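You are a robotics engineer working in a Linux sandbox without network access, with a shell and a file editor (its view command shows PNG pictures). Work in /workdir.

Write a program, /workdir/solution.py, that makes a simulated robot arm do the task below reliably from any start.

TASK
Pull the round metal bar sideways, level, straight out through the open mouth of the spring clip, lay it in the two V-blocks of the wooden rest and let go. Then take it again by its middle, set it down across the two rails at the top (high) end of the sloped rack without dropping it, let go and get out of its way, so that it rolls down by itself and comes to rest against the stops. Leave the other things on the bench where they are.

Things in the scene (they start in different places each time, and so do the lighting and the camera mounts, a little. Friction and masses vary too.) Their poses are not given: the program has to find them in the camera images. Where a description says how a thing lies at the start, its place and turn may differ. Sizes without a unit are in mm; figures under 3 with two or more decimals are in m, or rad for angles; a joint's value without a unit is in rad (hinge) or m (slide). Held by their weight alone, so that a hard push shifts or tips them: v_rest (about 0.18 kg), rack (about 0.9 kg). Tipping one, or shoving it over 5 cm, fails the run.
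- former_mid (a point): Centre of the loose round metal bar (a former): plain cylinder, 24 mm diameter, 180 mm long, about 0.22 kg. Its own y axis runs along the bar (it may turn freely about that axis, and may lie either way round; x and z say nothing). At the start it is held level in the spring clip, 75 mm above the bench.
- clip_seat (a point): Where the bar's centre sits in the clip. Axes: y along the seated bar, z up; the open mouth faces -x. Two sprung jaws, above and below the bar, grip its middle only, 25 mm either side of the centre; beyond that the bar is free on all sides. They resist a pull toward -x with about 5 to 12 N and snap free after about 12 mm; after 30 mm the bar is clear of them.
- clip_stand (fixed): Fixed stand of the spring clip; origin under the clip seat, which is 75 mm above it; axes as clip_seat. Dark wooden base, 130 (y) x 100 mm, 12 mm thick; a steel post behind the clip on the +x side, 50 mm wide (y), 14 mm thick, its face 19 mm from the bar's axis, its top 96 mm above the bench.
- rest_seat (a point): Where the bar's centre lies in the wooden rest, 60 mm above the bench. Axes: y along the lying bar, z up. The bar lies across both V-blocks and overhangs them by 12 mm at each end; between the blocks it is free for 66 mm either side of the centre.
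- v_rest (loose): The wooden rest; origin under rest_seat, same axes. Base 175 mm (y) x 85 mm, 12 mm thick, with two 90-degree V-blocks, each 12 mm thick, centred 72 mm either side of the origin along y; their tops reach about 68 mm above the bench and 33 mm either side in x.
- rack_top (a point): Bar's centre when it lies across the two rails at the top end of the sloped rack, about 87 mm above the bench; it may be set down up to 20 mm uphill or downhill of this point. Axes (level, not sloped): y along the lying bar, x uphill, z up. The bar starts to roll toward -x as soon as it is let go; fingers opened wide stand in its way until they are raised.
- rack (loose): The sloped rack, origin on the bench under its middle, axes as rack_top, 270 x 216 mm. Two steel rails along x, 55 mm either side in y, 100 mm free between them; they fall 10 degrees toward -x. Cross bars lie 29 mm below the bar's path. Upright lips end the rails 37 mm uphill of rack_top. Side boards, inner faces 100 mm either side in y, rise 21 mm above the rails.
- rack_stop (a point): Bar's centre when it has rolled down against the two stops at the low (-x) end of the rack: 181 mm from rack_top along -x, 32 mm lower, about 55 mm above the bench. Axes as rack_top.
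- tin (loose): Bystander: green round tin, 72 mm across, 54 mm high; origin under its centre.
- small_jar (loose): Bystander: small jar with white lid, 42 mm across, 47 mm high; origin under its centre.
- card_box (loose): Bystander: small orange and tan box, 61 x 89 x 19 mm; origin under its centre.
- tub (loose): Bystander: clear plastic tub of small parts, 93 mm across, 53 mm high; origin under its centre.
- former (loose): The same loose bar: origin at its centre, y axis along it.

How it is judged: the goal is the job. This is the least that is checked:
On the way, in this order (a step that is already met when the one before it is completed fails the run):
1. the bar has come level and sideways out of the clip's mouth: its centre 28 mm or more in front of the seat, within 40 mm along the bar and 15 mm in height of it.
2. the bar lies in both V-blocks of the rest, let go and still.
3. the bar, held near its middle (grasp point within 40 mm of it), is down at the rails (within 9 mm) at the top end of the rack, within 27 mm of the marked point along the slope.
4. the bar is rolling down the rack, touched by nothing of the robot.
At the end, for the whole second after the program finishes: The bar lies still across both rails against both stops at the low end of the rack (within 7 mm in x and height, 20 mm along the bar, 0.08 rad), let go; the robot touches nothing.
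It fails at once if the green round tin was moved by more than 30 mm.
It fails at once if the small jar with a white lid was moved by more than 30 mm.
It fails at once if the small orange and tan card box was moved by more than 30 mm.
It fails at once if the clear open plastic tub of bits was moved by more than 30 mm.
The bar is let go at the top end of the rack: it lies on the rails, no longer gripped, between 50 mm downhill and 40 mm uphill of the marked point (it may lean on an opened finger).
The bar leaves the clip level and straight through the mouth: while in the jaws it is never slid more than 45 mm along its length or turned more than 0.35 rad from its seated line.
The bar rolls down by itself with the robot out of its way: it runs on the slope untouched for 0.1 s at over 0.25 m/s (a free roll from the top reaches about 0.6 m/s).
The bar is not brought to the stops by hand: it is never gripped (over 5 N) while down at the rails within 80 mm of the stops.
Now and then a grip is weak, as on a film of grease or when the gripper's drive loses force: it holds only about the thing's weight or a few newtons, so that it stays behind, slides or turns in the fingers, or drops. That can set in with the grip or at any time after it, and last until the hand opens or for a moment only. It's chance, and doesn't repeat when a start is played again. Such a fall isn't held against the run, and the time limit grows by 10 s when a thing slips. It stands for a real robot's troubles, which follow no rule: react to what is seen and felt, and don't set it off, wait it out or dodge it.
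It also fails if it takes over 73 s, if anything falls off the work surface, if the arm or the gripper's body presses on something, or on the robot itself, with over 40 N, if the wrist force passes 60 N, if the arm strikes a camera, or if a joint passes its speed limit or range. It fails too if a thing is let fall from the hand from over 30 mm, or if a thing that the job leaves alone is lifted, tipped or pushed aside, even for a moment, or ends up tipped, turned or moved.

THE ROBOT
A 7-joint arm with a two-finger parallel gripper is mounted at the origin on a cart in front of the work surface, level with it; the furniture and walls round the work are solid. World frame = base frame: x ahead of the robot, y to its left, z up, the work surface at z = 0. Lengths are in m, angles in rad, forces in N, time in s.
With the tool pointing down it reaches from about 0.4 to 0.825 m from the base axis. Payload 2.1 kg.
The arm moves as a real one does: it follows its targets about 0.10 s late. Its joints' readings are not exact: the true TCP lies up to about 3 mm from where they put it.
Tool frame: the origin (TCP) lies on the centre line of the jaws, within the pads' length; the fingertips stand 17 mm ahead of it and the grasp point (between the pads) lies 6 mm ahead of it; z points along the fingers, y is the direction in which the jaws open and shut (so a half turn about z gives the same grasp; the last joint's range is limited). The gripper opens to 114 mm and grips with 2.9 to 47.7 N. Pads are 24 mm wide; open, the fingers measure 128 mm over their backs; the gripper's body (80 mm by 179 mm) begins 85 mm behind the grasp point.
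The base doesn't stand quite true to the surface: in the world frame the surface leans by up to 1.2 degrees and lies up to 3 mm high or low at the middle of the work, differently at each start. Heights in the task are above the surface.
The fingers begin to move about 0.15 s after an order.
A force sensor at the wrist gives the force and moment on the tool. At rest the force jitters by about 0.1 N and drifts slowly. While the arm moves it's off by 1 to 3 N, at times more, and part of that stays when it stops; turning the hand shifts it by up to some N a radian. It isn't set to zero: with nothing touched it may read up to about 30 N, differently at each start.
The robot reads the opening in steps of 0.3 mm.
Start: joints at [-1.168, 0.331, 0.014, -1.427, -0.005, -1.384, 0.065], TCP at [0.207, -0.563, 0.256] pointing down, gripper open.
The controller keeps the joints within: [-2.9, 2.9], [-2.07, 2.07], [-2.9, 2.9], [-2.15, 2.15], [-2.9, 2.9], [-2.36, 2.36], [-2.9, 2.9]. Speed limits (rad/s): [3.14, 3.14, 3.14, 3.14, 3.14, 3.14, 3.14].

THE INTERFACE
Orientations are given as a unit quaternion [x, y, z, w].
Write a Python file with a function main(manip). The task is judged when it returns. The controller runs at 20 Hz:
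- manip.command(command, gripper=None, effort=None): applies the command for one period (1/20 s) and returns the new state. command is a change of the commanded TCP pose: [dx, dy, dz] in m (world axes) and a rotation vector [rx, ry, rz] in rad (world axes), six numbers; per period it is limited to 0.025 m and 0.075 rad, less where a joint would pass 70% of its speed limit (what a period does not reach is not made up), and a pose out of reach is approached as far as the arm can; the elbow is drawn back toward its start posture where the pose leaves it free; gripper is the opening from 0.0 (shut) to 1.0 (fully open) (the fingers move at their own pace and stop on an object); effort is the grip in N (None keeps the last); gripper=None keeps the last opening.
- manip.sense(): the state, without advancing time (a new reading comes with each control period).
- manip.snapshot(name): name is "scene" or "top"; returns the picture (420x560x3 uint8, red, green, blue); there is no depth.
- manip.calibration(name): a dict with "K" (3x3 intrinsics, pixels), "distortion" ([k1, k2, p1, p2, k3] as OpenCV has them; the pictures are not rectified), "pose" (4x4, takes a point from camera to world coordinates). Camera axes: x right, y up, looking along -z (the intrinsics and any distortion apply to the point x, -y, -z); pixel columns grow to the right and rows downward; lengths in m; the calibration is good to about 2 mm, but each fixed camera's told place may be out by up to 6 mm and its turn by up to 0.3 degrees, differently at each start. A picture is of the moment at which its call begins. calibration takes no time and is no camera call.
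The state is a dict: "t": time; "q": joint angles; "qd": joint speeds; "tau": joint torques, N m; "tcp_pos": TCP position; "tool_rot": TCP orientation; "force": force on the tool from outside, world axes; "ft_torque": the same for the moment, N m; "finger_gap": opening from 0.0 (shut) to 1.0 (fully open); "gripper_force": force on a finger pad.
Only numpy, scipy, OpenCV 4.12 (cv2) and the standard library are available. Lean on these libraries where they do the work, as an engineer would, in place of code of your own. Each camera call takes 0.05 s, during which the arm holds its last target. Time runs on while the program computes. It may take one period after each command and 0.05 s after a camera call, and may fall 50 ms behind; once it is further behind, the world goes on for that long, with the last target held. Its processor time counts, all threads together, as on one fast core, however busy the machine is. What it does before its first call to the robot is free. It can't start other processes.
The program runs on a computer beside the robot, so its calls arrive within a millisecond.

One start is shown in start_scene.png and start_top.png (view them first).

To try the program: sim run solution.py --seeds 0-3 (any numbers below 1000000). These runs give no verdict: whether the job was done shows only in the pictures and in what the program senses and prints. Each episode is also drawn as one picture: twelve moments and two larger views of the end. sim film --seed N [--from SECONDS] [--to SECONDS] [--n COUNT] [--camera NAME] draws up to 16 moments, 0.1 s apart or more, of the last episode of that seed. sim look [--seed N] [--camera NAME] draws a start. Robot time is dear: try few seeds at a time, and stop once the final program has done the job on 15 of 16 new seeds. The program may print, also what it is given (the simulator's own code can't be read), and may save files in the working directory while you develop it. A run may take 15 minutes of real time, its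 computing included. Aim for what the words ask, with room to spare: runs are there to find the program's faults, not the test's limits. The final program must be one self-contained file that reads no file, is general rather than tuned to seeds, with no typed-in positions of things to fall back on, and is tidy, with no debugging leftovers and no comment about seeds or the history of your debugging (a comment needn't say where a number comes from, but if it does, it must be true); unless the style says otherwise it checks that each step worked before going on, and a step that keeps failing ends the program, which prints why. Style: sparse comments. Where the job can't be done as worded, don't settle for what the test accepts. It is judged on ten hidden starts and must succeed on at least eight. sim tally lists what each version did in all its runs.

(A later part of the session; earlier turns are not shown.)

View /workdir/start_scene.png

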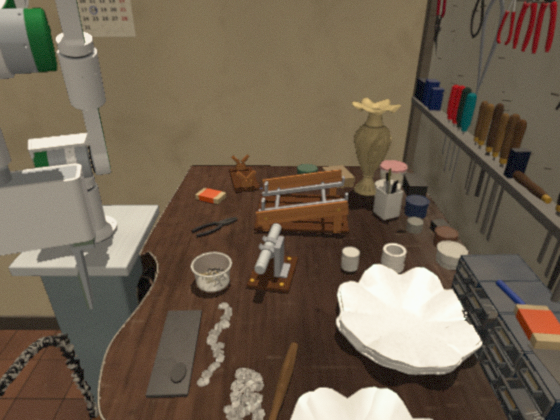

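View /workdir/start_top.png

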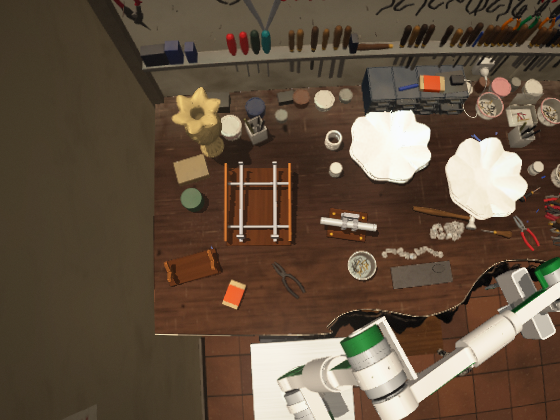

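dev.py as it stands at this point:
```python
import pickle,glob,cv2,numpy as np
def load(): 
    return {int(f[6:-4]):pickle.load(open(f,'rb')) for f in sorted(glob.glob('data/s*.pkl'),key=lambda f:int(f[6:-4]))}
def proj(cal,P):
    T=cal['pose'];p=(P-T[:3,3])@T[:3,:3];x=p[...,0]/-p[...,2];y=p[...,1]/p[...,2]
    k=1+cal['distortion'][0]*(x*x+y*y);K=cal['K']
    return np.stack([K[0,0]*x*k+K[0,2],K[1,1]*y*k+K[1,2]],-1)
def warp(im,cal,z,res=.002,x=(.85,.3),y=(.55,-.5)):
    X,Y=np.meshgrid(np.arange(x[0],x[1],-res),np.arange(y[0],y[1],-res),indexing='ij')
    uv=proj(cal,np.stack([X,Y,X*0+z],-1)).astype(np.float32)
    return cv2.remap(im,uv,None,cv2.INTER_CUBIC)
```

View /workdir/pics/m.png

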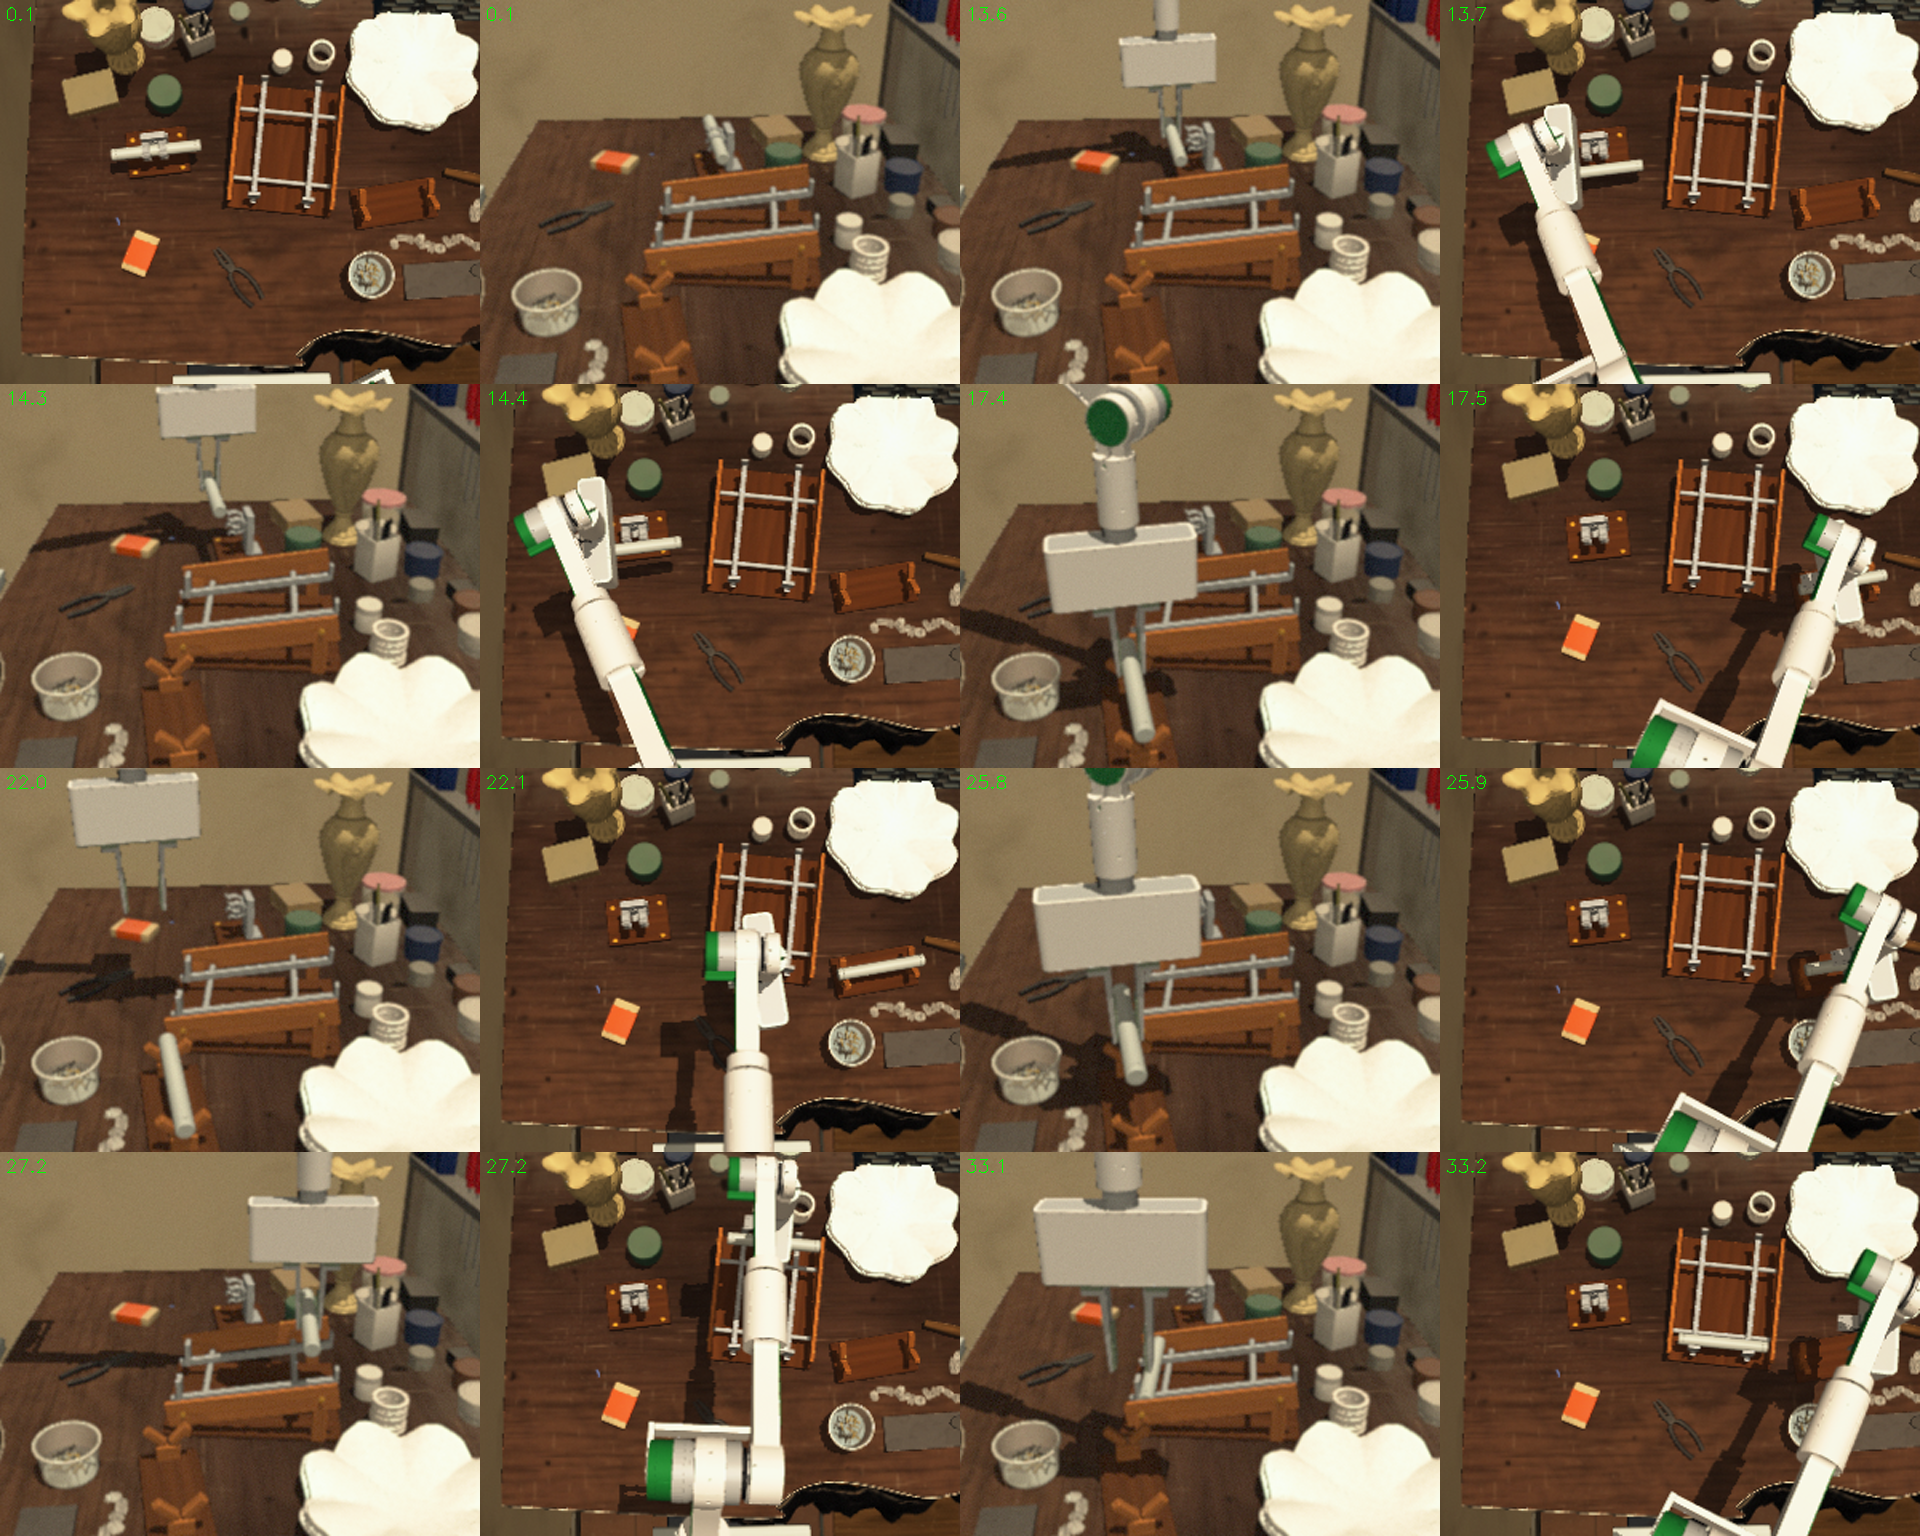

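```bash
cd /workdir; python3 - <<'E'
import pickle,numpy as np,glob
np.set_printoptions(suppress=True,precision=3,linewidth=200)
d=pickle.load(open('data/r_18242305.pkl','rb'));L=d['log']
t=np.array([l['t'] for l in L]);p=np.array([l['tcp_pos'] for l in L]);M=np.array([l['ft_torque'] for l in L])
a=np.zeros_like(p);a[2:]=np.diff(p,2,axis=0)/.05**2
for t0,t1 in((14.6,17.4),(26.1,27.1),(20.9,21.9)):
    k=np.nonzero((t>t0)&(t<t1))[0]
    for w in(1,4,6):
        f=lambda x:np.convolve(x,np.ones(w)/w)[:len(x)]
        A=np.c_[f(a[:,1])[k],np.ones(len(k))];y=f(M[:,0])[k];c=np.linalg.lstsq(A,y,rcond=None)[0]
        print(t0,w,c,np.abs(y-y.mean()).max().round(3),np.abs(A@c-y).max().round(3))
for f in glob.glob('data/s*.pkl'):
    s=pickle.load(open(f,'rb'))['s'];print(s['force'],s['ft_torque'],s['tcp_pos']*1e3)
print(L[0]['force'],L[0]['ft_torque'])
E
```

```text
14.6 1 [-0.076  0.109] 0.126 0.085
14.6 4 [-0.09  0.11] 0.073 0.035
14.6 6 [-0.092  0.11 ] 0.063 0.025
26.1 1 [-0.076  0.025] 0.101 0.096
26.1 4 [-0.089  0.025] 0.074 0.03
26.1 6 [-0.089  0.024] 0.057 0.015
20.9 1 [-0.047  0.023] 0.079 0.074
20.9 4 [-0.055  0.023] 0.045 0.016
20.9 6 [-0.057  0.023] 0.046 0.011
[ 5.676  4.005 -2.634] [-0.057  0.071  0.004] [ 210.581 -561.422  250.862]
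[ 3.023 13.944  7.695] [-0.163  0.293 -0.497] [ 208.02  -561.064  253.392]
[-4.617 -2.705 -5.939] [-0.072 -0.017  0.057] [ 207.152 -562.833  251.1  ]
[-1.201 18.173  5.264] [ 0.174  0.011 -0.123] [ 208.239 -561.157  250.903]
[ 8.764 -1.523  1.839] [-0.021 -0.044  0.04 ] [ 210.064 -560.449  250.857]
[  4.073   7.748 -13.075] [ 0.245 -0.018  0.067] [ 210.794 -562.052  252.767]
[-6.099  4.043 -4.48 ] [ 0.042  0.005 -0.021] [ 208.747 -561.044  251.024]
[ 0.857 -7.496 -3.111] [0.011 0.045 0.018] [ 208.759 -563.284  252.848]
[-9.295 -1.108 -2.646] [-0.045  0.251  0.07 ] [ 208.781 -562.826  252.763]
[ -0.494  -3.094 -11.713] [ 0.06  -0.181  0.041] [ 210.045 -560.491  250.906]
[ 0.973 -7.287 -3.384] [0.02  0.003 0.015]
```

```bash
cd /workdir; cat > solution.py <<'E'
"""Pull the bar out of its clip, lay it in the V-rest, then let it roll down the rack."""
import itertools
from collections import deque, namedtuple

import cv2
import numpy as np
from scipy.optimize import least_squares
from scipy.spatial.transform import Rotation

DT = 0.05
UP = np.array([0.0, 0.0, 1.0])
TOOL_DOWN = Rotation.from_matrix([[0, -1, 0], [-1, 0, 0], [0, 0, -1]])
MAX_GAP, TIP, PAD_HALF, FINGER = 0.114, 0.017, 0.012, 0.009
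FIRM, LIGHT = 45.0, 3.5
WRIST_INERTIA = 0.09  # N m of wrist moment per m/s^2 sideways, with the bar in hand
TRAVEL_Z = 0.15

BAR_R, BAR_HALF, BAR_WEIGHT = 0.012, 0.090, 2.16
CLIP_Z, REST_Z, RACK_Z = 0.075, 0.060, 0.087
POST_X, POST_HALF, POST_Z = 0.026, 0.025, 0.096
CLIP_GRASP = 0.044  # from the bar's middle: clear of the clip's jaws and of the V-blocks
PULL = 0.050
STOP_X = -0.181
SLOPE = np.tan(np.radians(10))
TRIES = 4

WOOD, STEEL = 1.0, -1.0
Bar = namedtuple("Bar", "centre yaw pitch")
Hold = namedtuple("Hold", "offset depth moment")  # bar's centre along the hand's y, above the tips


class Failure(Exception):
    """The job can't go on."""


class Mishap(Exception):
    """An attempt went wrong and may be repeated."""


def frame(yaw, pitch=0.0):
    return Rotation.from_euler("ZX", [yaw, pitch]).as_matrix()


def mirrored(low, high):
    return (low, high), (-high, -low)


class Block:
    """A box given by its ranges in mm, sheared so that z rises by `slope` along x."""

    def __init__(self, material, x, y, z, slope=0.0):
        self.material, self.slope = material, slope
        self.x, self.y, self.z = np.sort([x, y, z]) / 1000
        self.corners = np.array(list(itertools.product(self.x, self.y, self.z)))
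        self.corners[:, 2] += slope * self.corners[:, 0]

    def top(self, x, y):
        inside = (self.x[0] <= x) & (x <= self.x[1]) & (self.y[0] <= y) & (y <= self.y[1])
        return np.where(inside, self.z[1] + self.slope * x, 0.0)


# Blocks are listed from the bottom up. The rack's origin is put under its top mark.
RACK = [
    Block(WOOD, (-224, 46), (-108, 108), (0, 10)),
    *(Block(WOOD, (-214, 40), y, (55, 96), SLOPE) for y in mirrored(100, 109)),
    *(Block(STEEL, (x - 4, x + 4), (-100, 100), (50, 58), SLOPE) for x in (-163, -21)),
    *(Block(STEEL, (-214, 40), y, (65, 75), SLOPE) for y in mirrored(50, 60)),
    *(Block(STEEL, (-201, -193), y, (75, 105), SLOPE) for y in mirrored(43, 67)),
    *(Block(STEEL, (37, 42), y, (75, 93), SLOPE) for y in mirrored(47, 63)),
]
REST = [
    Block(WOOD, (-42.5, 42.5), (-87.5, 87.5), (0, 12)),
    *(Block(WOOD, (-15, 15), y, (12, 40)) for y in mirrored(66, 78)),
    *(Block(WOOD, (0, 28 * s), y, (31, 43), s) for y in mirrored(66, 78) for s in (-1, 1)),
]
CLIP = [
    Block(WOOD, (-40, 60), (-65, 65), (0, 12)),
    Block(STEEL, (19, 33), (-25, 25), (12, 96)),
    Block(STEEL, (-18, 19), (-25, 25), (60, 90)),
]
SEATED_BAR = np.array([(BAR_R * np.cos(a), y, CLIP_Z + BAR_R * np.sin(a))
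                       for y in (-BAR_HALF, BAR_HALF) for a in np.arange(12) * np.pi / 6])


class Camera:
    """The overhead camera. Pictures are read as material: wood +1, bench 0, steel -1."""
    CELL = 0.003

    def __init__(self, manip):
        self.manip = manip
        calibration = manip.calibration("top")
        self.K = np.array(calibration["K"])
        self.distortion = np.array(calibration["distortion"])
        pose = np.array(calibration["pose"])
        self.axes, self.position = pose[:3, :3] * (1, -1, -1), pose[:3, 3]
        x, y = np.mgrid[0.2:0.95:self.CELL, -0.6:0.62:self.CELL]
        self.grid = np.dstack([x, y, np.zeros_like(x)])
        self.grid_pixels = self.project(self.grid + 0.04 * UP).astype(np.float32)
        self.bench = None

    def project(self, points):
        p = (points - self.position) @ self.axes
        xy = p[..., :2] / p[..., 2:]
        r2 = (xy ** 2).sum(-1, keepdims=True)
        k1, k2, _, _, k3 = self.distortion
        return xy * (1 + r2 * (k1 + r2 * (k2 + r2 * k3))) * self.K.diagonal()[:2] + self.K[:2, 2]

    def unproject(self, pixel, z):
        xy = cv2.undistortPoints(np.reshape(pixel, (1, 1, 2)), self.K, self.distortion)
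        ray = self.axes @ np.append(xy, 1.0)
        return self.position + np.multiply.outer((z - self.position[2]) / ray[2], ray)

    def flatten(self, picture):
        return cv2.remap(picture, self.grid_pixels, None, cv2.INTER_LINEAR)

    def picture(self):
        rgb = self.manip.snapshot("top").astype(np.float32) + 1.5
        warmth = np.log(rgb[..., 0] / rgb[..., 2])  # hardly changed by shadows
        if self.bench is None:
            self.bench = float(np.median(self.flatten(warmth)))
        return np.clip((warmth - self.bench) / 0.55, -1, 1)


def outline(shapes, size, margin):
    """Mask of everything within `margin` pixels of the shapes: (material, image points)."""
    mask = np.zeros(size, np.uint8)
    for _, points in shapes:
        cv2.fillConvexPoly(mask, cv2.convexHull(points.round().astype(np.int32)), 1)
    return cv2.dilate(mask, np.ones((2 * margin + 1,) * 2, np.uint8)) > 0


def render(shapes, pixels):
    drawn = np.zeros(len(pixels))
    for material, points in shapes:
        hull = points[cv2.convexHull(points.astype(np.float32), returnPoints=False)[:, 0]]
        edge = np.roll(hull, -1, 0) - hull
        normal = edge[:, ::-1] * (1, -1) / (np.linalg.norm(edge, axis=1, keepdims=True) + 1e-9)
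        outside = (normal @ pixels.T - (normal * hull).sum(1, keepdims=True)).max(0)
        bleed = 0.4 if material == STEEL else 0.0
        drawn += np.clip(0.5 - (outside - bleed) / 2, 0, 1) * (material - drawn)
    return drawn


def fit(shapes_at, guess, picture, usable):
    """Fit drawn shapes to the picture. Returns their parameters and the match, up to 1."""
    for margin in (5, 3):
        near = outline(shapes_at(guess), picture.shape, margin)
        rows, cols = np.nonzero(near & usable)
        if len(rows) < 0.4 * near.sum() + 1:
            return guess, 0.0
        pixels, seen = np.c_[cols, rows], picture[rows, cols]

        def residual(params):
            drawn = render(shapes_at(params), pixels)
            basis = np.c_[np.maximum(drawn, 0), np.minimum(drawn, 0), np.ones(len(drawn))]
            return basis @ np.linalg.lstsq(basis, seen, rcond=None)[0] - seen

        guess = least_squares(residual, guess, x_scale="jac", loss="soft_l1", f_scale=0.3,
                              max_nfev=8, ftol=1e-4).x
    return guess, np.corrcoef(render(shapes_at(guess), pixels), seen)[0, 1]


def best_match(image, templates):
    """Key and centre (column, row) of the template that answers most strongly."""
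    found = []
    for key, template in templates:
        support = cv2.dilate((template != 0).astype(np.float32), np.ones((9, 9), np.uint8))
        template = template - support * (template.sum() / support.sum())
        response = cv2.filter2D(image, -1, template / np.linalg.norm(template),
                                borderType=cv2.BORDER_CONSTANT)
        _, score, _, where = cv2.minMaxLoc(response)
        found.append((score, key, where))
    return max(found)[1:]


class Fixture:
    """A thing made of blocks that stands on the bench."""

    def __init__(self, name, blocks, extra=()):
        self.name, self.blocks = name, blocks
        self.parts = [(b.material, b.corners) for b in blocks] + list(extra)
        self.origin, self.yaw = np.zeros(3), 0.0

    def world(self, x, y, z):
        return self.origin + frame(self.yaw) @ (x, y, z)

    def local(self, points):
        return (points - self.origin) @ frame(self.yaw)

    def height(self, points):
        x, y, _ = np.moveaxis(self.local(points), -1, 0)
        return np.max([b.top(x, y) for b in self.blocks], axis=0)

    def shapes(self, camera, pose=None):
        x, y, yaw = (*self.origin[:2], self.yaw) if pose is None else pose
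        axes = frame(yaw)
        return [(m, camera.project(p @ axes.T + (x, y, self.origin[2]))) for m, p in self.parts]

    def template(self, yaw, cell):
        half = int(max(np.hypot(p[:, 0], p[:, 1]).max() for _, p in self.parts) / cell) + 5
        template = np.zeros((2 * half + 1,) * 2, np.float32)
        for material, points in self.parts:
            cells = (points @ frame(yaw).T)[:, 1::-1] / cell + half
            cv2.fillConvexPoly(template, cv2.convexHull(cells.round().astype(np.int32)), material)
        return template

    def find(self, camera, picture, usable):
        templates = ((yaw, self.template(yaw, camera.CELL)) for yaw in np.arange(-0.6, 0.61, 0.06))
        self.yaw, (col, row) = best_match(camera.flatten(picture * usable), templates)
        self.origin = camera.grid[row, col].copy()
        if not self.refit(camera, picture, usable, 0.6):
            raise Failure(f"can't find the {self.name}")

    def refit(self, camera, picture, usable, min_match):
        pose, match = fit(lambda pose: self.shapes(camera, pose), [*self.origin[:2], self.yaw],
                          picture, usable)
        if match > min_match:
            self.origin[:2], self.yaw = pose[:2], pose[2]
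        return match > min_match


class Bench:
    """What is known of the work: fixtures, surface height and the bar."""

    def __init__(self, manip):
        self.camera = camera = Camera(manip)
        self.rack, self.rest = Fixture("rack", RACK), Fixture("rest", REST)
        self.clip = Fixture("clip with the bar", CLIP, [(STEEL, SEATED_BAR)])
        self.fixtures = self.rack, self.clip, self.rest
        picture = (camera.picture() + camera.picture()) / 2
        usable = np.ones(picture.shape, bool)
        for fixture in self.fixtures:
            fixture.find(camera, picture, usable)
            usable &= ~outline(fixture.shapes(camera), picture.shape, 1)

        def clip_and_bar(params):
            slid = self.clip.shapes(camera, params[:3])
            centre = np.append(params[:2], 0.0)
            points = (SEATED_BAR + (0, params[3], 0)) @ frame(params[2]).T + centre
            return slid[:-1] + [(STEEL, camera.project(points))]

        params, _ = fit(clip_and_bar, [*self.clip.origin[:2], self.clip.yaw, 0.0], picture,
                        np.ones_like(usable))
        self.clip.origin[:2], self.clip.yaw, self.bar_slide = params[:2], params[2], params[3]
        self.old_steel = (picture < -0.4) & ~outline(clip_and_bar(params)[-1:], picture.shape, 1)
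        self.levels = {}

    def floor(self, points):
        ys, zs = zip(*sorted(self.levels.values()))
        return np.interp(points[..., 1], ys, zs)

    def ground(self, points):
        return self.floor(points) + np.max([f.height(points) for f in self.fixtures], axis=0)

    def set_level(self, fixture, z):
        self.levels[fixture.name] = fixture.origin[1], z
        if len(self.levels) > 1:
            self.rack.origin[2] = self.floor(self.rack.origin)
        fixture.origin[2] = z

    def correct(self, seen, felt):
        """Move the camera and the things so that a point seen agrees with where it was felt."""
        shift = felt - self.camera.unproject(self.camera.project(seen), felt[2])
        self.camera.position = self.camera.position + shift
        self.rack.origin += shift
        self.rest.origin += shift
        self.clip.origin[:2] += (felt - seen)[:2]

    def bar_ends(self, picture):
        """Image points of the bar's two ends, or None."""
        camera = self.camera
        scale = camera.K[0, 0] / camera.position[2]
        radius, half = BAR_R * scale, BAR_HALF * scale

        def strip(ends):
            a, b = np.reshape(ends, (2, 2))
            side = (b - a)[::-1] * (radius, -radius) / np.linalg.norm(b - a)
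            return [(STEEL, np.array([a + side, b + side, b - side, a - side]))]

        def ends_at(centre, angle):
            return (centre + np.outer((-half, half), (np.cos(angle), np.sin(angle)))).ravel()

        steel = cv2.GaussianBlur(picture, (3, 3), 0) < -0.4
        new = (steel & ~self.old_steel).astype(np.uint8)
        thick = cv2.getStructuringElement(cv2.MORPH_ELLIPSE, (2 * round(1.7 * radius) + 1,) * 2)
        arm = cv2.dilate(cv2.morphologyEx(new, cv2.MORPH_OPEN, thick), np.ones((5, 5), np.uint8))
        work = outline([(0, camera.project(camera.grid[::10, ::10].reshape(-1, 3)))], new.shape, 0)
        size = 2 * int(half) + 13
        angles = np.arange(0, np.pi, 0.1)
        templates = ((a, outline(strip(ends_at(size // 2, a)), (size, size), 0).astype(np.float32))
                     for a in angles)
        angle, centre = best_match((new * (arm == 0) * work).astype(np.float32), templates)
        ends, match = fit(strip, ends_at(centre, angle), np.minimum(picture, 0), ~self.old_steel)
        return np.reshape(ends, (2, 2)) if match > 0.75 else None

    def bar_pose(self, ends):
        """The bar's pose: in the clip, or else as it would lie on what is under it."""
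        unproject = self.camera.unproject
        a, b = (unproject(end, self.clip.origin[2] + CLIP_Z) for end in ends)
        x, y, _ = self.clip.local(np.array([a, b])).T
        if np.abs(x).max() > 0.012 or abs(y.mean()) > 0.045:
            heights = np.arange(0.0, 0.126, 0.003)
            pairs = np.array(list(itertools.product(*(unproject(e, heights) for e in ends))))
            a, b = pairs[:, :1], pairs[:, 1:]
            line = a + (b - a) * np.linspace(0.03, 0.97, 31)[:, None]
            across = np.cross(b - a, UP) / (2 * BAR_HALF)
            gap = line[..., 2] - np.max([self.ground(line + u * across) + np.sqrt(BAR_R**2 - u**2)
                                         for u in (-0.005, 0.0, 0.005)], axis=0)
            stretch = np.linalg.norm(b - a, axis=-1)[:, 0] - 2 * BAR_HALF
            cost = abs(gap[:, :16].min(1)) + abs(gap[:, 15:].min(1)) + 0.3 * abs(stretch)
            a, b = pairs[cost.argmin()]
        axis = (b - a) * np.sign((b - a)[1])
        if abs(np.linalg.norm(axis) - 2 * BAR_HALF) > 0.015:
            return None
        return Bar((a + b) / 2, np.arctan2(-axis[0], axis[1]),
                   np.arcsin(axis[2] / np.linalg.norm(axis)))

    def find_bar(self):
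        """The bar, once it lies still, or None. Also updates the loose fixtures."""
        last = None
        for _ in range(8):
            picture = self.camera.picture()
            ends = self.bar_ends(picture)
            if ends is None:
                return None
            if last is not None and min(abs(ends - last).max(), abs(ends[::-1] - last).max()) < 0.7:
                break
            last = ends
        covered = ((picture < -0.4) & ~self.old_steel).astype(np.uint8)
        usable = cv2.dilate(covered, np.ones((3, 3), np.uint8)) == 0
        for fixture in self.rack, self.rest:
            fixture.refit(self.camera, picture, usable, 0.85)
        return self.bar_pose(ends)


def lies_at(bar, fixture, x, across, along):
    dx, dy, _ = fixture.local(bar.centre)
    return (abs(dx - x) < across and abs(dy) < along and abs(bar.yaw - fixture.yaw) < 0.07
            and abs(bar.pitch) < 0.15)


class Arm:
    """Smooth, guarded moves. At yaw 0 the hand points down and its jaws shut along x."""

    def __init__(self, manip):
        self.manip = manip
        self.history = deque([manip.sense()] * 8, maxlen=8)
        self.opening, self.effort = MAX_GAP, FIRM
        self.pos = self.tcp
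        rotation = Rotation.from_quat(self.state["tool_rot"]) * TOOL_DOWN.inv()
        self.angles = rotation.as_euler("ZXY")[:2]

    @property
    def state(self):
        return self.history[-1]

    @property
    def tcp(self):
        return np.array(self.state["tcp_pos"])

    @property
    def gap(self):
        return self.state["finger_gap"] * MAX_GAP

    @property
    def axes(self):
        return frame(*self.angles).T

    def mean(self, key, count=4):
        return np.mean([s[key] for s in list(self.history)[-count:]], axis=0)

    def send(self, change):
        self.history.append(self.manip.command(change, gripper=self.opening / MAX_GAP,
                                               effort=self.effort))

    def step(self, pos, angles=None):
        angles = self.angles if angles is None else angles
        turn = Rotation.from_matrix(frame(*angles) @ self.axes).as_rotvec()
        self.send(np.r_[pos - self.pos, turn])
        self.pos, self.angles = pos, angles

    def wait(self, seconds):
        for _ in range(round(seconds / DT)):
            self.send(np.zeros(6))

    def move(self, goal, yaw=None, pitch=0.0, speed=0.42, accel=1.2, stop=None):
        """Move in a straight line. Returns False if `stop` ended the move."""
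        start, angles, force = self.pos, self.angles, self.mean("force")
        turn = np.zeros(2) if yaw is None else np.array([yaw, pitch]) - angles
        length = np.linalg.norm(goal - start)
        seconds = max(np.pi / 2 * length / speed, np.pi / 2 * np.linalg.norm(turn) / 1.2,
                      np.pi * np.sqrt(length / (2 * accel)), DT)
        count = int(np.ceil(seconds / DT))
        for share in (1 - np.cos(np.pi * np.arange(1, count + 1) / count)) / 2:
            self.step(start + share * (goal - start), angles + share * turn)
            if np.linalg.norm(self.state["force"] - force) > 25:
                self.step(self.pos + np.clip(self.tcp - self.pos, -0.014, 0.014))
                raise Mishap("the hand ran into something")
            if stop and stop():
                return False
        return True

    def trim(self):
        """Let the arm settle, then take out what is left between target and measured pose."""
        self.wait(0.3)
        target = Rotation.from_matrix(self.axes.T) * TOOL_DOWN
        turn = (target * Rotation.from_quat(self.state["tool_rot"]).inv()).as_rotvec()
        error = np.r_[self.pos - self.tcp, turn]
        if np.linalg.norm(error[:3]) > 0.03:
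            raise Failure("the place is out of the arm's reach")
        for _ in range(3):
            self.send(error / 3)

    def touch(self, direction, reach, speed=0.02, force=3.0, stop=None):
        """Creep on until something resists. Returns the TCP position there, or None."""
        self.wait(0.2)
        free = self.mean("force")
        for _ in range(round(reach / speed / DT)):
            self.step(self.pos + direction * speed * DT)
            if (free - self.state["force"]) @ direction > force:
                contact = self.tcp
                self.step(self.pos - direction * speed * 0.1)
                return contact
            if stop and stop():
                break
        return None

    def moment(self):
        """Recent wrist moment about the jaws' axis, less the part due to acceleration."""
        p = [s["tcp_pos"] for s in self.history]
        acceleration = (p[-1] - p[-2] - p[1] + p[0]) / (6 * DT ** 2)
        across, along, _ = self.axes
        return self.mean("ft_torque", 6) @ across + WRIST_INERTIA * acceleration @ along

    def has_bar(self):
        return abs(self.gap - 2 * BAR_R) < 0.004

    def open(self, gap):
        self.opening, self.effort = gap, max(self.effort, LIGHT)
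        self.wait(0.2 + max(gap - self.gap, 0) / 0.12)

    def grip(self, effort):
        """Shut gently on the bar, giving way sideways so as to centre on it, then tighten."""
        across, free = self.axes[0], self.mean("force")
        self.opening, self.effort, held = self.gap, LIGHT, 0
        for _ in range(50):
            self.opening = max(self.opening - 0.003, 0.0)
            push = (self.state["force"] - free) @ across
            self.step(self.pos + across * np.clip(0.0003 * push, -0.001, 0.001))
            held = held + 1 if self.has_bar() and abs(push) < 1.0 else 0
            if held >= 6 or self.gap < BAR_R:
                break
        self.opening, self.effort = 0.0, effort
        self.wait(0.3)
        return self.has_bar() and self.state["gripper_force"] > 0.6 * effort


class Job:
    def __init__(self, manip):
        self.bench, self.arm = Bench(manip), Arm(manip)
        self.side = np.sign(self.bench.clip.local(self.bench.rest.origin)[1])
        self.calibrated = False

    def say(self, text):
        print(f"{self.arm.state['t']:5.1f} s: {text}")

    def rise(self):
        arm = self.arm
        if arm.pos[2] < TRAVEL_Z - 0.01:
            arm.move(np.r_[arm.pos[:2], TRAVEL_Z], accel=1.5)

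    def feel_post(self):
        """Touch the top and the side of the clip's post to correct the camera's error."""
        arm, clip, side = self.arm, self.bench.clip, self.side
        along = frame(clip.yaw)[:, 1]
        arm.opening = 0.009
        arm.move(clip.world(POST_X, 0, POST_Z + TIP + 0.05), clip.yaw)
        arm.move(clip.world(POST_X, 0, POST_Z + TIP + 0.017))
        arm.trim()
        contact = arm.touch(-UP, 0.036)
        if contact is None:
            raise Failure("can't feel the top of the clip's post")
        z, beside = contact[2], side * (POST_HALF + PAD_HALF)
        for y, rise in (0, 0.007), (beside + side * 0.018, 0.007), (beside + side * 0.018, -0.006):
            arm.move(clip.world(POST_X, y, z + rise))
        contact = arm.touch(-side * along, 0.038, force=1.5)
        if contact is None:
            raise Failure("can't feel the side of the clip's post")
        seen = clip.world(POST_X, 0, POST_Z)
        felt = clip.world(POST_X, clip.local(contact)[1] - beside, z - TIP)
        self.bench.correct(seen, felt)
        self.bench.set_level(clip, z - TIP - POST_Z)
        arm.move(clip.world(POST_X, side * CLIP_GRASP, POST_Z + TIP))

    def pull_from_clip(self, slide):
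        arm, bench, clip, depth = self.arm, self.bench, self.bench.clip, 0.014
        y = self.side * CLIP_GRASP
        arm.opening = 0.056
        arm.move(clip.world(0, y, max(POST_Z + TIP, clip.local(arm.pos)[2])), clip.yaw)
        arm.open(0.056)
        arm.move(clip.world(0, y, CLIP_Z + TIP - depth), speed=0.1)
        arm.wait(0.35)
        empty = arm.moment()
        if not arm.grip(FIRM):
            raise Mishap("no firm grip on the bar in the clip")
        x, y, _ = clip.local(arm.tcp)
        if not self.calibrated:
            bench.correct(clip.world(0, 0, CLIP_Z), clip.world(x, 0, CLIP_Z))
            self.calibrated = True
        seat = arm.pos
        arm.move(seat - PULL * arm.axes[0], speed=0.13, stop=lambda: arm.gap > 2 * BAR_R + 0.008)
        if arm.gap > 2 * BAR_R + 0.008:
            arm.move(seat)
            raise Mishap("the bar stayed in the clip")
        arm.wait(0.45)
        offset = slide - y
        hold = Hold(offset, depth, arm.moment())
        if not arm.has_bar() or abs(hold.moment - empty + BAR_WEIGHT * offset) > 0.045:
            raise Mishap("the bar slipped as it left the clip")
        return hold

    def grasp_place(self, bar):
        """Offset from the bar's middle and opening that leave the fingers most room."""
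        across, along, _ = frame(bar.yaw, bar.pitch).T

        def cost(choice):
            offset, gap = choice
            u = np.linspace(BAR_R, gap / 2 + FINGER + 0.002, 6)
            u, v = np.meshgrid(np.r_[u, -u], offset + np.linspace(-0.016, 0.016, 9))
            points = bar.centre + u[..., None] * across + v[..., None] * along
            blocked = (self.bench.ground(points) - points[..., 2]).max() + 0.008
            return max(blocked, 0) + 0.1 * abs(offset) - 0.02 * gap

        return min(itertools.product(np.arange(-4, 5) * 0.008, (0.044, 0.034)), key=cost)

    def pick_up(self, bar):
        """Take the bar by its middle from wherever it lies."""
        arm, bench, depth = self.arm, self.bench, 0.017
        offset, gap = self.grasp_place(bar)
        point = bar.centre + offset * frame(bar.yaw, bar.pitch)[:, 1]
        yaw, pitch = bar.yaw, np.clip(bar.pitch, -0.6, 0.6)
        if yaw < np.arctan2(point[1], point[0]) - 1.05:  # beyond the last joint's range
            yaw, pitch, offset = yaw + np.pi, -pitch, -offset
        back = frame(yaw, pitch)[:, 2]
        arm.opening = gap
        arm.move(point + back * max(0.05, (TRAVEL_Z - point[2]) / back[2]), yaw, pitch)
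        arm.move(point + back * (TIP + BAR_R + 0.012))
        arm.trim()
        if arm.touch(-back, BAR_R + 0.012 + depth, speed=0.04, force=4.0) is not None:
            arm.move(arm.tcp + 0.001 * back)
        arm.wait(0.25)
        depth = TIP - (arm.tcp - point) @ back
        x, y, _ = bench.rack.local(bar.centre)
        near_stops = abs(x - STOP_X) < 0.095 and abs(y) < 0.11  # never gripped hard down there
        if depth < 0.003 or not arm.grip(LIGHT if near_stops else FIRM):
            raise Mishap("no grip on the bar")
        arm.move(arm.pos + 0.035 * UP, speed=0.08 if near_stops else 0.15)
        if near_stops:
            arm.wait(0.1)
        arm.effort = FIRM
        if abs(pitch) > 0.05 or abs(yaw) > 0.6:
            self.rise()
            arm.move(arm.pos, yaw if abs(yaw) < 0.6 else 0.0)
        arm.wait(0.35)
        if not arm.has_bar():
            raise Mishap("the bar stayed behind")
        return Hold(-offset, depth, arm.moment())

    def carry(self, hold, fixture, height):
        """Bring the bar to 18 mm over its place, passing low over what is in between."""
        arm = self.arm
        goal = fixture.world(0, -hold.offset, height + TIP - hold.depth + 0.018)
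        across, along, _ = arm.axes
        body = [u * across + v * along for u in np.linspace(-0.025, 0.025, 5)
                for v in hold.offset + np.linspace(-0.1, 0.1, 11)]
        swept = np.linspace(arm.pos, goal, 80)[:, None] + body
        z = max(self.bench.ground(swept).max(), 0.07) + TIP + 0.03

        def disturbed():
            return not arm.has_bar() or abs(arm.moment() - hold.moment) > 0.05

        for point, yaw in ((np.r_[arm.pos[:2], z], None), (np.r_[goal[:2], z], fixture.yaw),
                           (goal, fixture.yaw)):
            for attempt in itertools.count():
                if arm.move(point, yaw, speed=0.3, accel=0.8, stop=disturbed):
                    break
                if arm.has_bar():
                    arm.wait(0.6)
                if disturbed() or attempt == TRIES:
                    raise Mishap("the bar slipped on the way")
        arm.trim()
        if disturbed():
            raise Mishap("the bar slipped on the way")

    def lower(self, reach):
        """Lower the held bar until it is borne. Returns the TCP height there."""
        arm = self.arm
        contact = arm.touch(-UP, reach, stop=lambda: not arm.has_bar())
        if contact is None or not arm.has_bar():
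            raise Mishap("the bar didn't come down where it should")
        return contact[2]

    def settle(self):
        """Ease the grip so that the bar can swing down on to both supports, and follow it."""
        arm = self.arm
        arm.move(arm.pos + 0.001 * UP)
        arm.effort = 2 * LIGHT
        contact = arm.touch(-UP, 0.02, force=2.0)
        return (arm.tcp if contact is None else contact)[2]

    def let_go(self, gap):
        self.arm.open(gap)
        self.rise()

    def lay_in_rest(self, hold):
        rest = self.bench.rest
        self.carry(hold, rest, REST_Z)
        self.lower(0.04)
        level = self.settle() - TIP + hold.depth - REST_Z
        self.let_go(0.044)
        if abs(level) < 0.014:
            self.bench.set_level(rest, level)

    def set_on_rack(self, hold):
        arm, rack = self.arm, self.bench.rack
        self.carry(hold, rack, RACK_Z)
        expected = rack.origin[2] + RACK_Z + TIP - hold.depth
        above = arm.pos
        if self.lower(0.034) > expected + 0.012:
            # One end has met a side board: move away from it.
            end = np.sign(arm.state["ft_torque"] @ arm.axes[0] - hold.moment)
            arm.move(above + 0.01 * UP)
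            arm.move(arm.pos - 0.007 * end * arm.axes[1])
            self.lower(0.044)
        if self.settle() > expected + 0.012:
            self.say("the bar lies high on the rack")
        self.let_go(0.034)

    def put_down(self, hold_side):
        """After a mishap, lower whatever is still in the hand before opening it."""
        arm = self.arm
        if arm.has_bar():
            # Slanting away from the long end drags that end rather than jamming it.
            path = -UP + 0.5 * hold_side * frame(arm.angles[0])[:, 1]
            path /= np.linalg.norm(path)

            def lost():
                return not arm.has_bar()

            def low():
                return lost() or arm.pos[2] - self.bench.ground(arm.pos) < 0.06

            arm.touch(path, 0.15, speed=0.06, stop=low)
            arm.effort = LIGHT
            arm.touch(path, (arm.pos[2] - 0.005) / -path[2], speed=0.04, stop=lost)
        if arm.gap < BAR_R:
            self.rise()
        self.let_go(max(arm.gap, 0.04))

    def look(self, near):
        """Move the arm out of the camera's way and find the bar."""
        azimuth = np.arctan2(near[1], near[0])
        away = -np.sign(azimuth) if abs(azimuth) > 0.25 else -np.sign(self.bench.rest.origin[1])
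        for angle in azimuth + 0.62 * away, 0.85 * away, -0.85 * away:
            self.arm.move(np.array([0.5 * np.cos(angle), 0.5 * np.sin(angle), 0.19]), 0.0)
            self.arm.wait(0.15)
            bar = self.bench.find_bar()
            if bar is not None:
                return bar
        raise Failure("can't see the bar")

    def bring(self, bar, place, arrived, name):
        """Take the bar and `place` it, until it is seen to have `arrived`."""
        arm, clip = self.arm, self.bench.clip
        for _ in range(TRIES):
            seated = lies_at(bar, clip, 0, 0.012, 0.045) and clip.local(bar.centre)[2] > 0.06
            try:
                place(self.pull_from_clip(clip.local(bar.centre)[1]) if seated
                      else self.pick_up(bar))
                placed = True
            except Mishap as mishap:
                self.say(mishap)
                placed = False
                if seated and abs(clip.local(arm.tcp)[0]) < 0.015 and arm.pos[2] < POST_Z:
                    self.let_go(0.056)
                else:
                    self.put_down(self.side if seated else 0)
            bar = self.look(arm.pos)
            if placed and arrived(bar):
                self.say(f"the bar lies {name}")
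                return bar
            self.say(f"the bar is at {bar.centre.round(3)}, not yet laid {name}")
        raise Failure(f"the bar isn't {name} after {TRIES} tries")

    def run(self):
        bench = self.bench
        self.feel_post()
        bar = Bar(bench.clip.world(0, bench.bar_slide, CLIP_Z), bench.clip.yaw, 0.0)
        bar = self.bring(bar, self.lay_in_rest,
                         lambda b: lies_at(b, bench.rest, 0, 0.007, 0.014), "in the rest")
        self.bring(bar, self.set_on_rack,
                   lambda b: lies_at(b, bench.rack, STOP_X, 0.007, 0.02), "against the stops")


def main(manip):
    try:
        Job(manip).run()
    except (Failure, Mishap) as reason:
        print(f"Stopped: {reason}")
E
cat > t2.py <<'E'
import pickle,sys,time,cv2,numpy as np,solution as S
from dev import load
cv2.setNumThreads(1);np.set_printoptions(suppress=True,precision=4)
class M:
    def __init__(s,ims,cal):s.ims=ims;s.cal=cal;s.i=0
    def calibration(s,n):return s.cal
    def snapshot(s,n):s.i+=1;return s.ims[s.i%len(s.ims)]
of=S.fit
def fit(*a):
    r=of(*a);print('%.2f'%r[1],end=' ');return r
S.fit=fit
if len(sys.argv)<2:
  for k,d in load().items():
    t=time.time();b=S.Bench(M(d['top'],d['top_cal']));t1=time.time();b.set_level(b.clip,0);bar=b.find_bar()
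    print(k,round(b.bar_slide,4),b.clip.local(bar.centre),'%.3f'%(bar.yaw-b.clip.yaw),'%.2f %.2f'%(t1-t,time.time()-t1))
else:
    d=pickle.load(open(sys.argv[1],'rb'));T=[x for x in d['shots'] if x[0]=='top'];m=M([x[2] for x in T[:2]],d['cal']['top']);b=S.Bench(m);b.set_level(b.clip,0);print()
    for _,st,im in T[2:]:
        m.ims=[im];t=time.time();bar=b.find_bar();print('t=%.1f'%st['t'],bar and (b.rest.local(bar.centre),b.rack.local(bar.centre),round(bar.yaw,3),round(bar.pitch,3)),b.rest.origin,b.rack.origin,round(time.time()-t,2))
E
export OMP_NUM_THREADS=1; python3 t2.py; python3 t2.py data/r_18242305.pkl
```

```text
0.95 0.95 0.96 0.95 0.92 0.92 0.95 0.96 0 -0.0023 [ 0.0002 -0.0017  0.075 ] -0.000 0.61 0.78
0.95 0.96 0.95 0.96 0.90 0.90 0.95 0.95 1 0.0015 [-0.0002  0.0009  0.075 ] -0.001 0.47 0.68
0.95 0.95 0.97 0.95 0.91 0.90 0.95 0.96 2 -0.0028 [-0.0003 -0.0032  0.075 ] -0.004 0.47 0.62
0.95 0.94 0.98 0.95 0.91 0.90 0.95 0.98 4 0.0065 [-0.0001  0.0059  0.075 ] 0.001 0.47 0.66
0.96 0.94 0.98 0.95 0.91 0.91 0.95 0.97 9 0.0069 [0.     0.0078 0.075 ] 0.003 0.47 0.62
0.95 0.94 0.97 0.95 0.92 0.92 0.94 0.97 10 0.0039 [0.0002 0.0031 0.075 ] -0.002 0.48 0.62
0.95 0.92 0.95 0.92 0.90 0.90 0.95 0.95 11 -0.0049 [-0.0003 -0.0055  0.075 ] 0.001 0.49 0.74
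0.96 0.94 0.90 0.95 0.91 0.91 0.96 0.89 13 0.0048 [0.     0.0055 0.075 ] 0.005 0.51 0.71
0.95 0.94 0.97 0.94 0.90 0.90 0.95 0.97 14 -0.0001 [-0.0003  0.0007  0.075 ] 0.003 0.46 0.71
0.94 0.94 0.82 0.95 0.90 0.91 0.93 0.82 20 -0.005 [-0.0004 -0.0042  0.075 ] 0.002 0.56 0.64
0.95 0.95 0.96 0.95 
0.64 t=13.7 None [ 0.489  -0.2991  0.    ] [ 0.6962 -0.0815  0.    ] 0.33
0.64 t=14.4 None [ 0.489  -0.2991  0.    ] [ 0.6962 -0.0815  0.    ] 0.33
0.00 t=17.5 None [ 0.489  -0.2991  0.    ] [ 0.6962 -0.0815  0.    ] 0.33
0.97 0.97 0.96 0.95 t=22.1 (array([ 0.0008, -0.0018,  0.06  ]), array([-0.1787, -0.243 ,  0.06  ]), np.float64(0.154), np.float64(0.0)) [ 0.4887 -0.3001  0.    ] [ 0.6956 -0.0813  0.    ] 0.73
0.40 t=25.9 None [ 0.4887 -0.3001  0.    ] [ 0.6956 -0.0813  0.    ] 0.33
0.57 t=27.2 None [ 0.4887 -0.3001  0.    ] [ 0.6956 -0.0813  0.    ] 0.33
0.95 0.95 0.95 0.91 t=33.2 (array([0.0602, 0.2307, 0.0555]), array([-0.1816, -0.0038,  0.0555]), np.float64(-0.117), np.float64(-0.017)) [ 0.4859 -0.3004  0.    ] [ 0.6939 -0.0812  0.    ] 0.73
```

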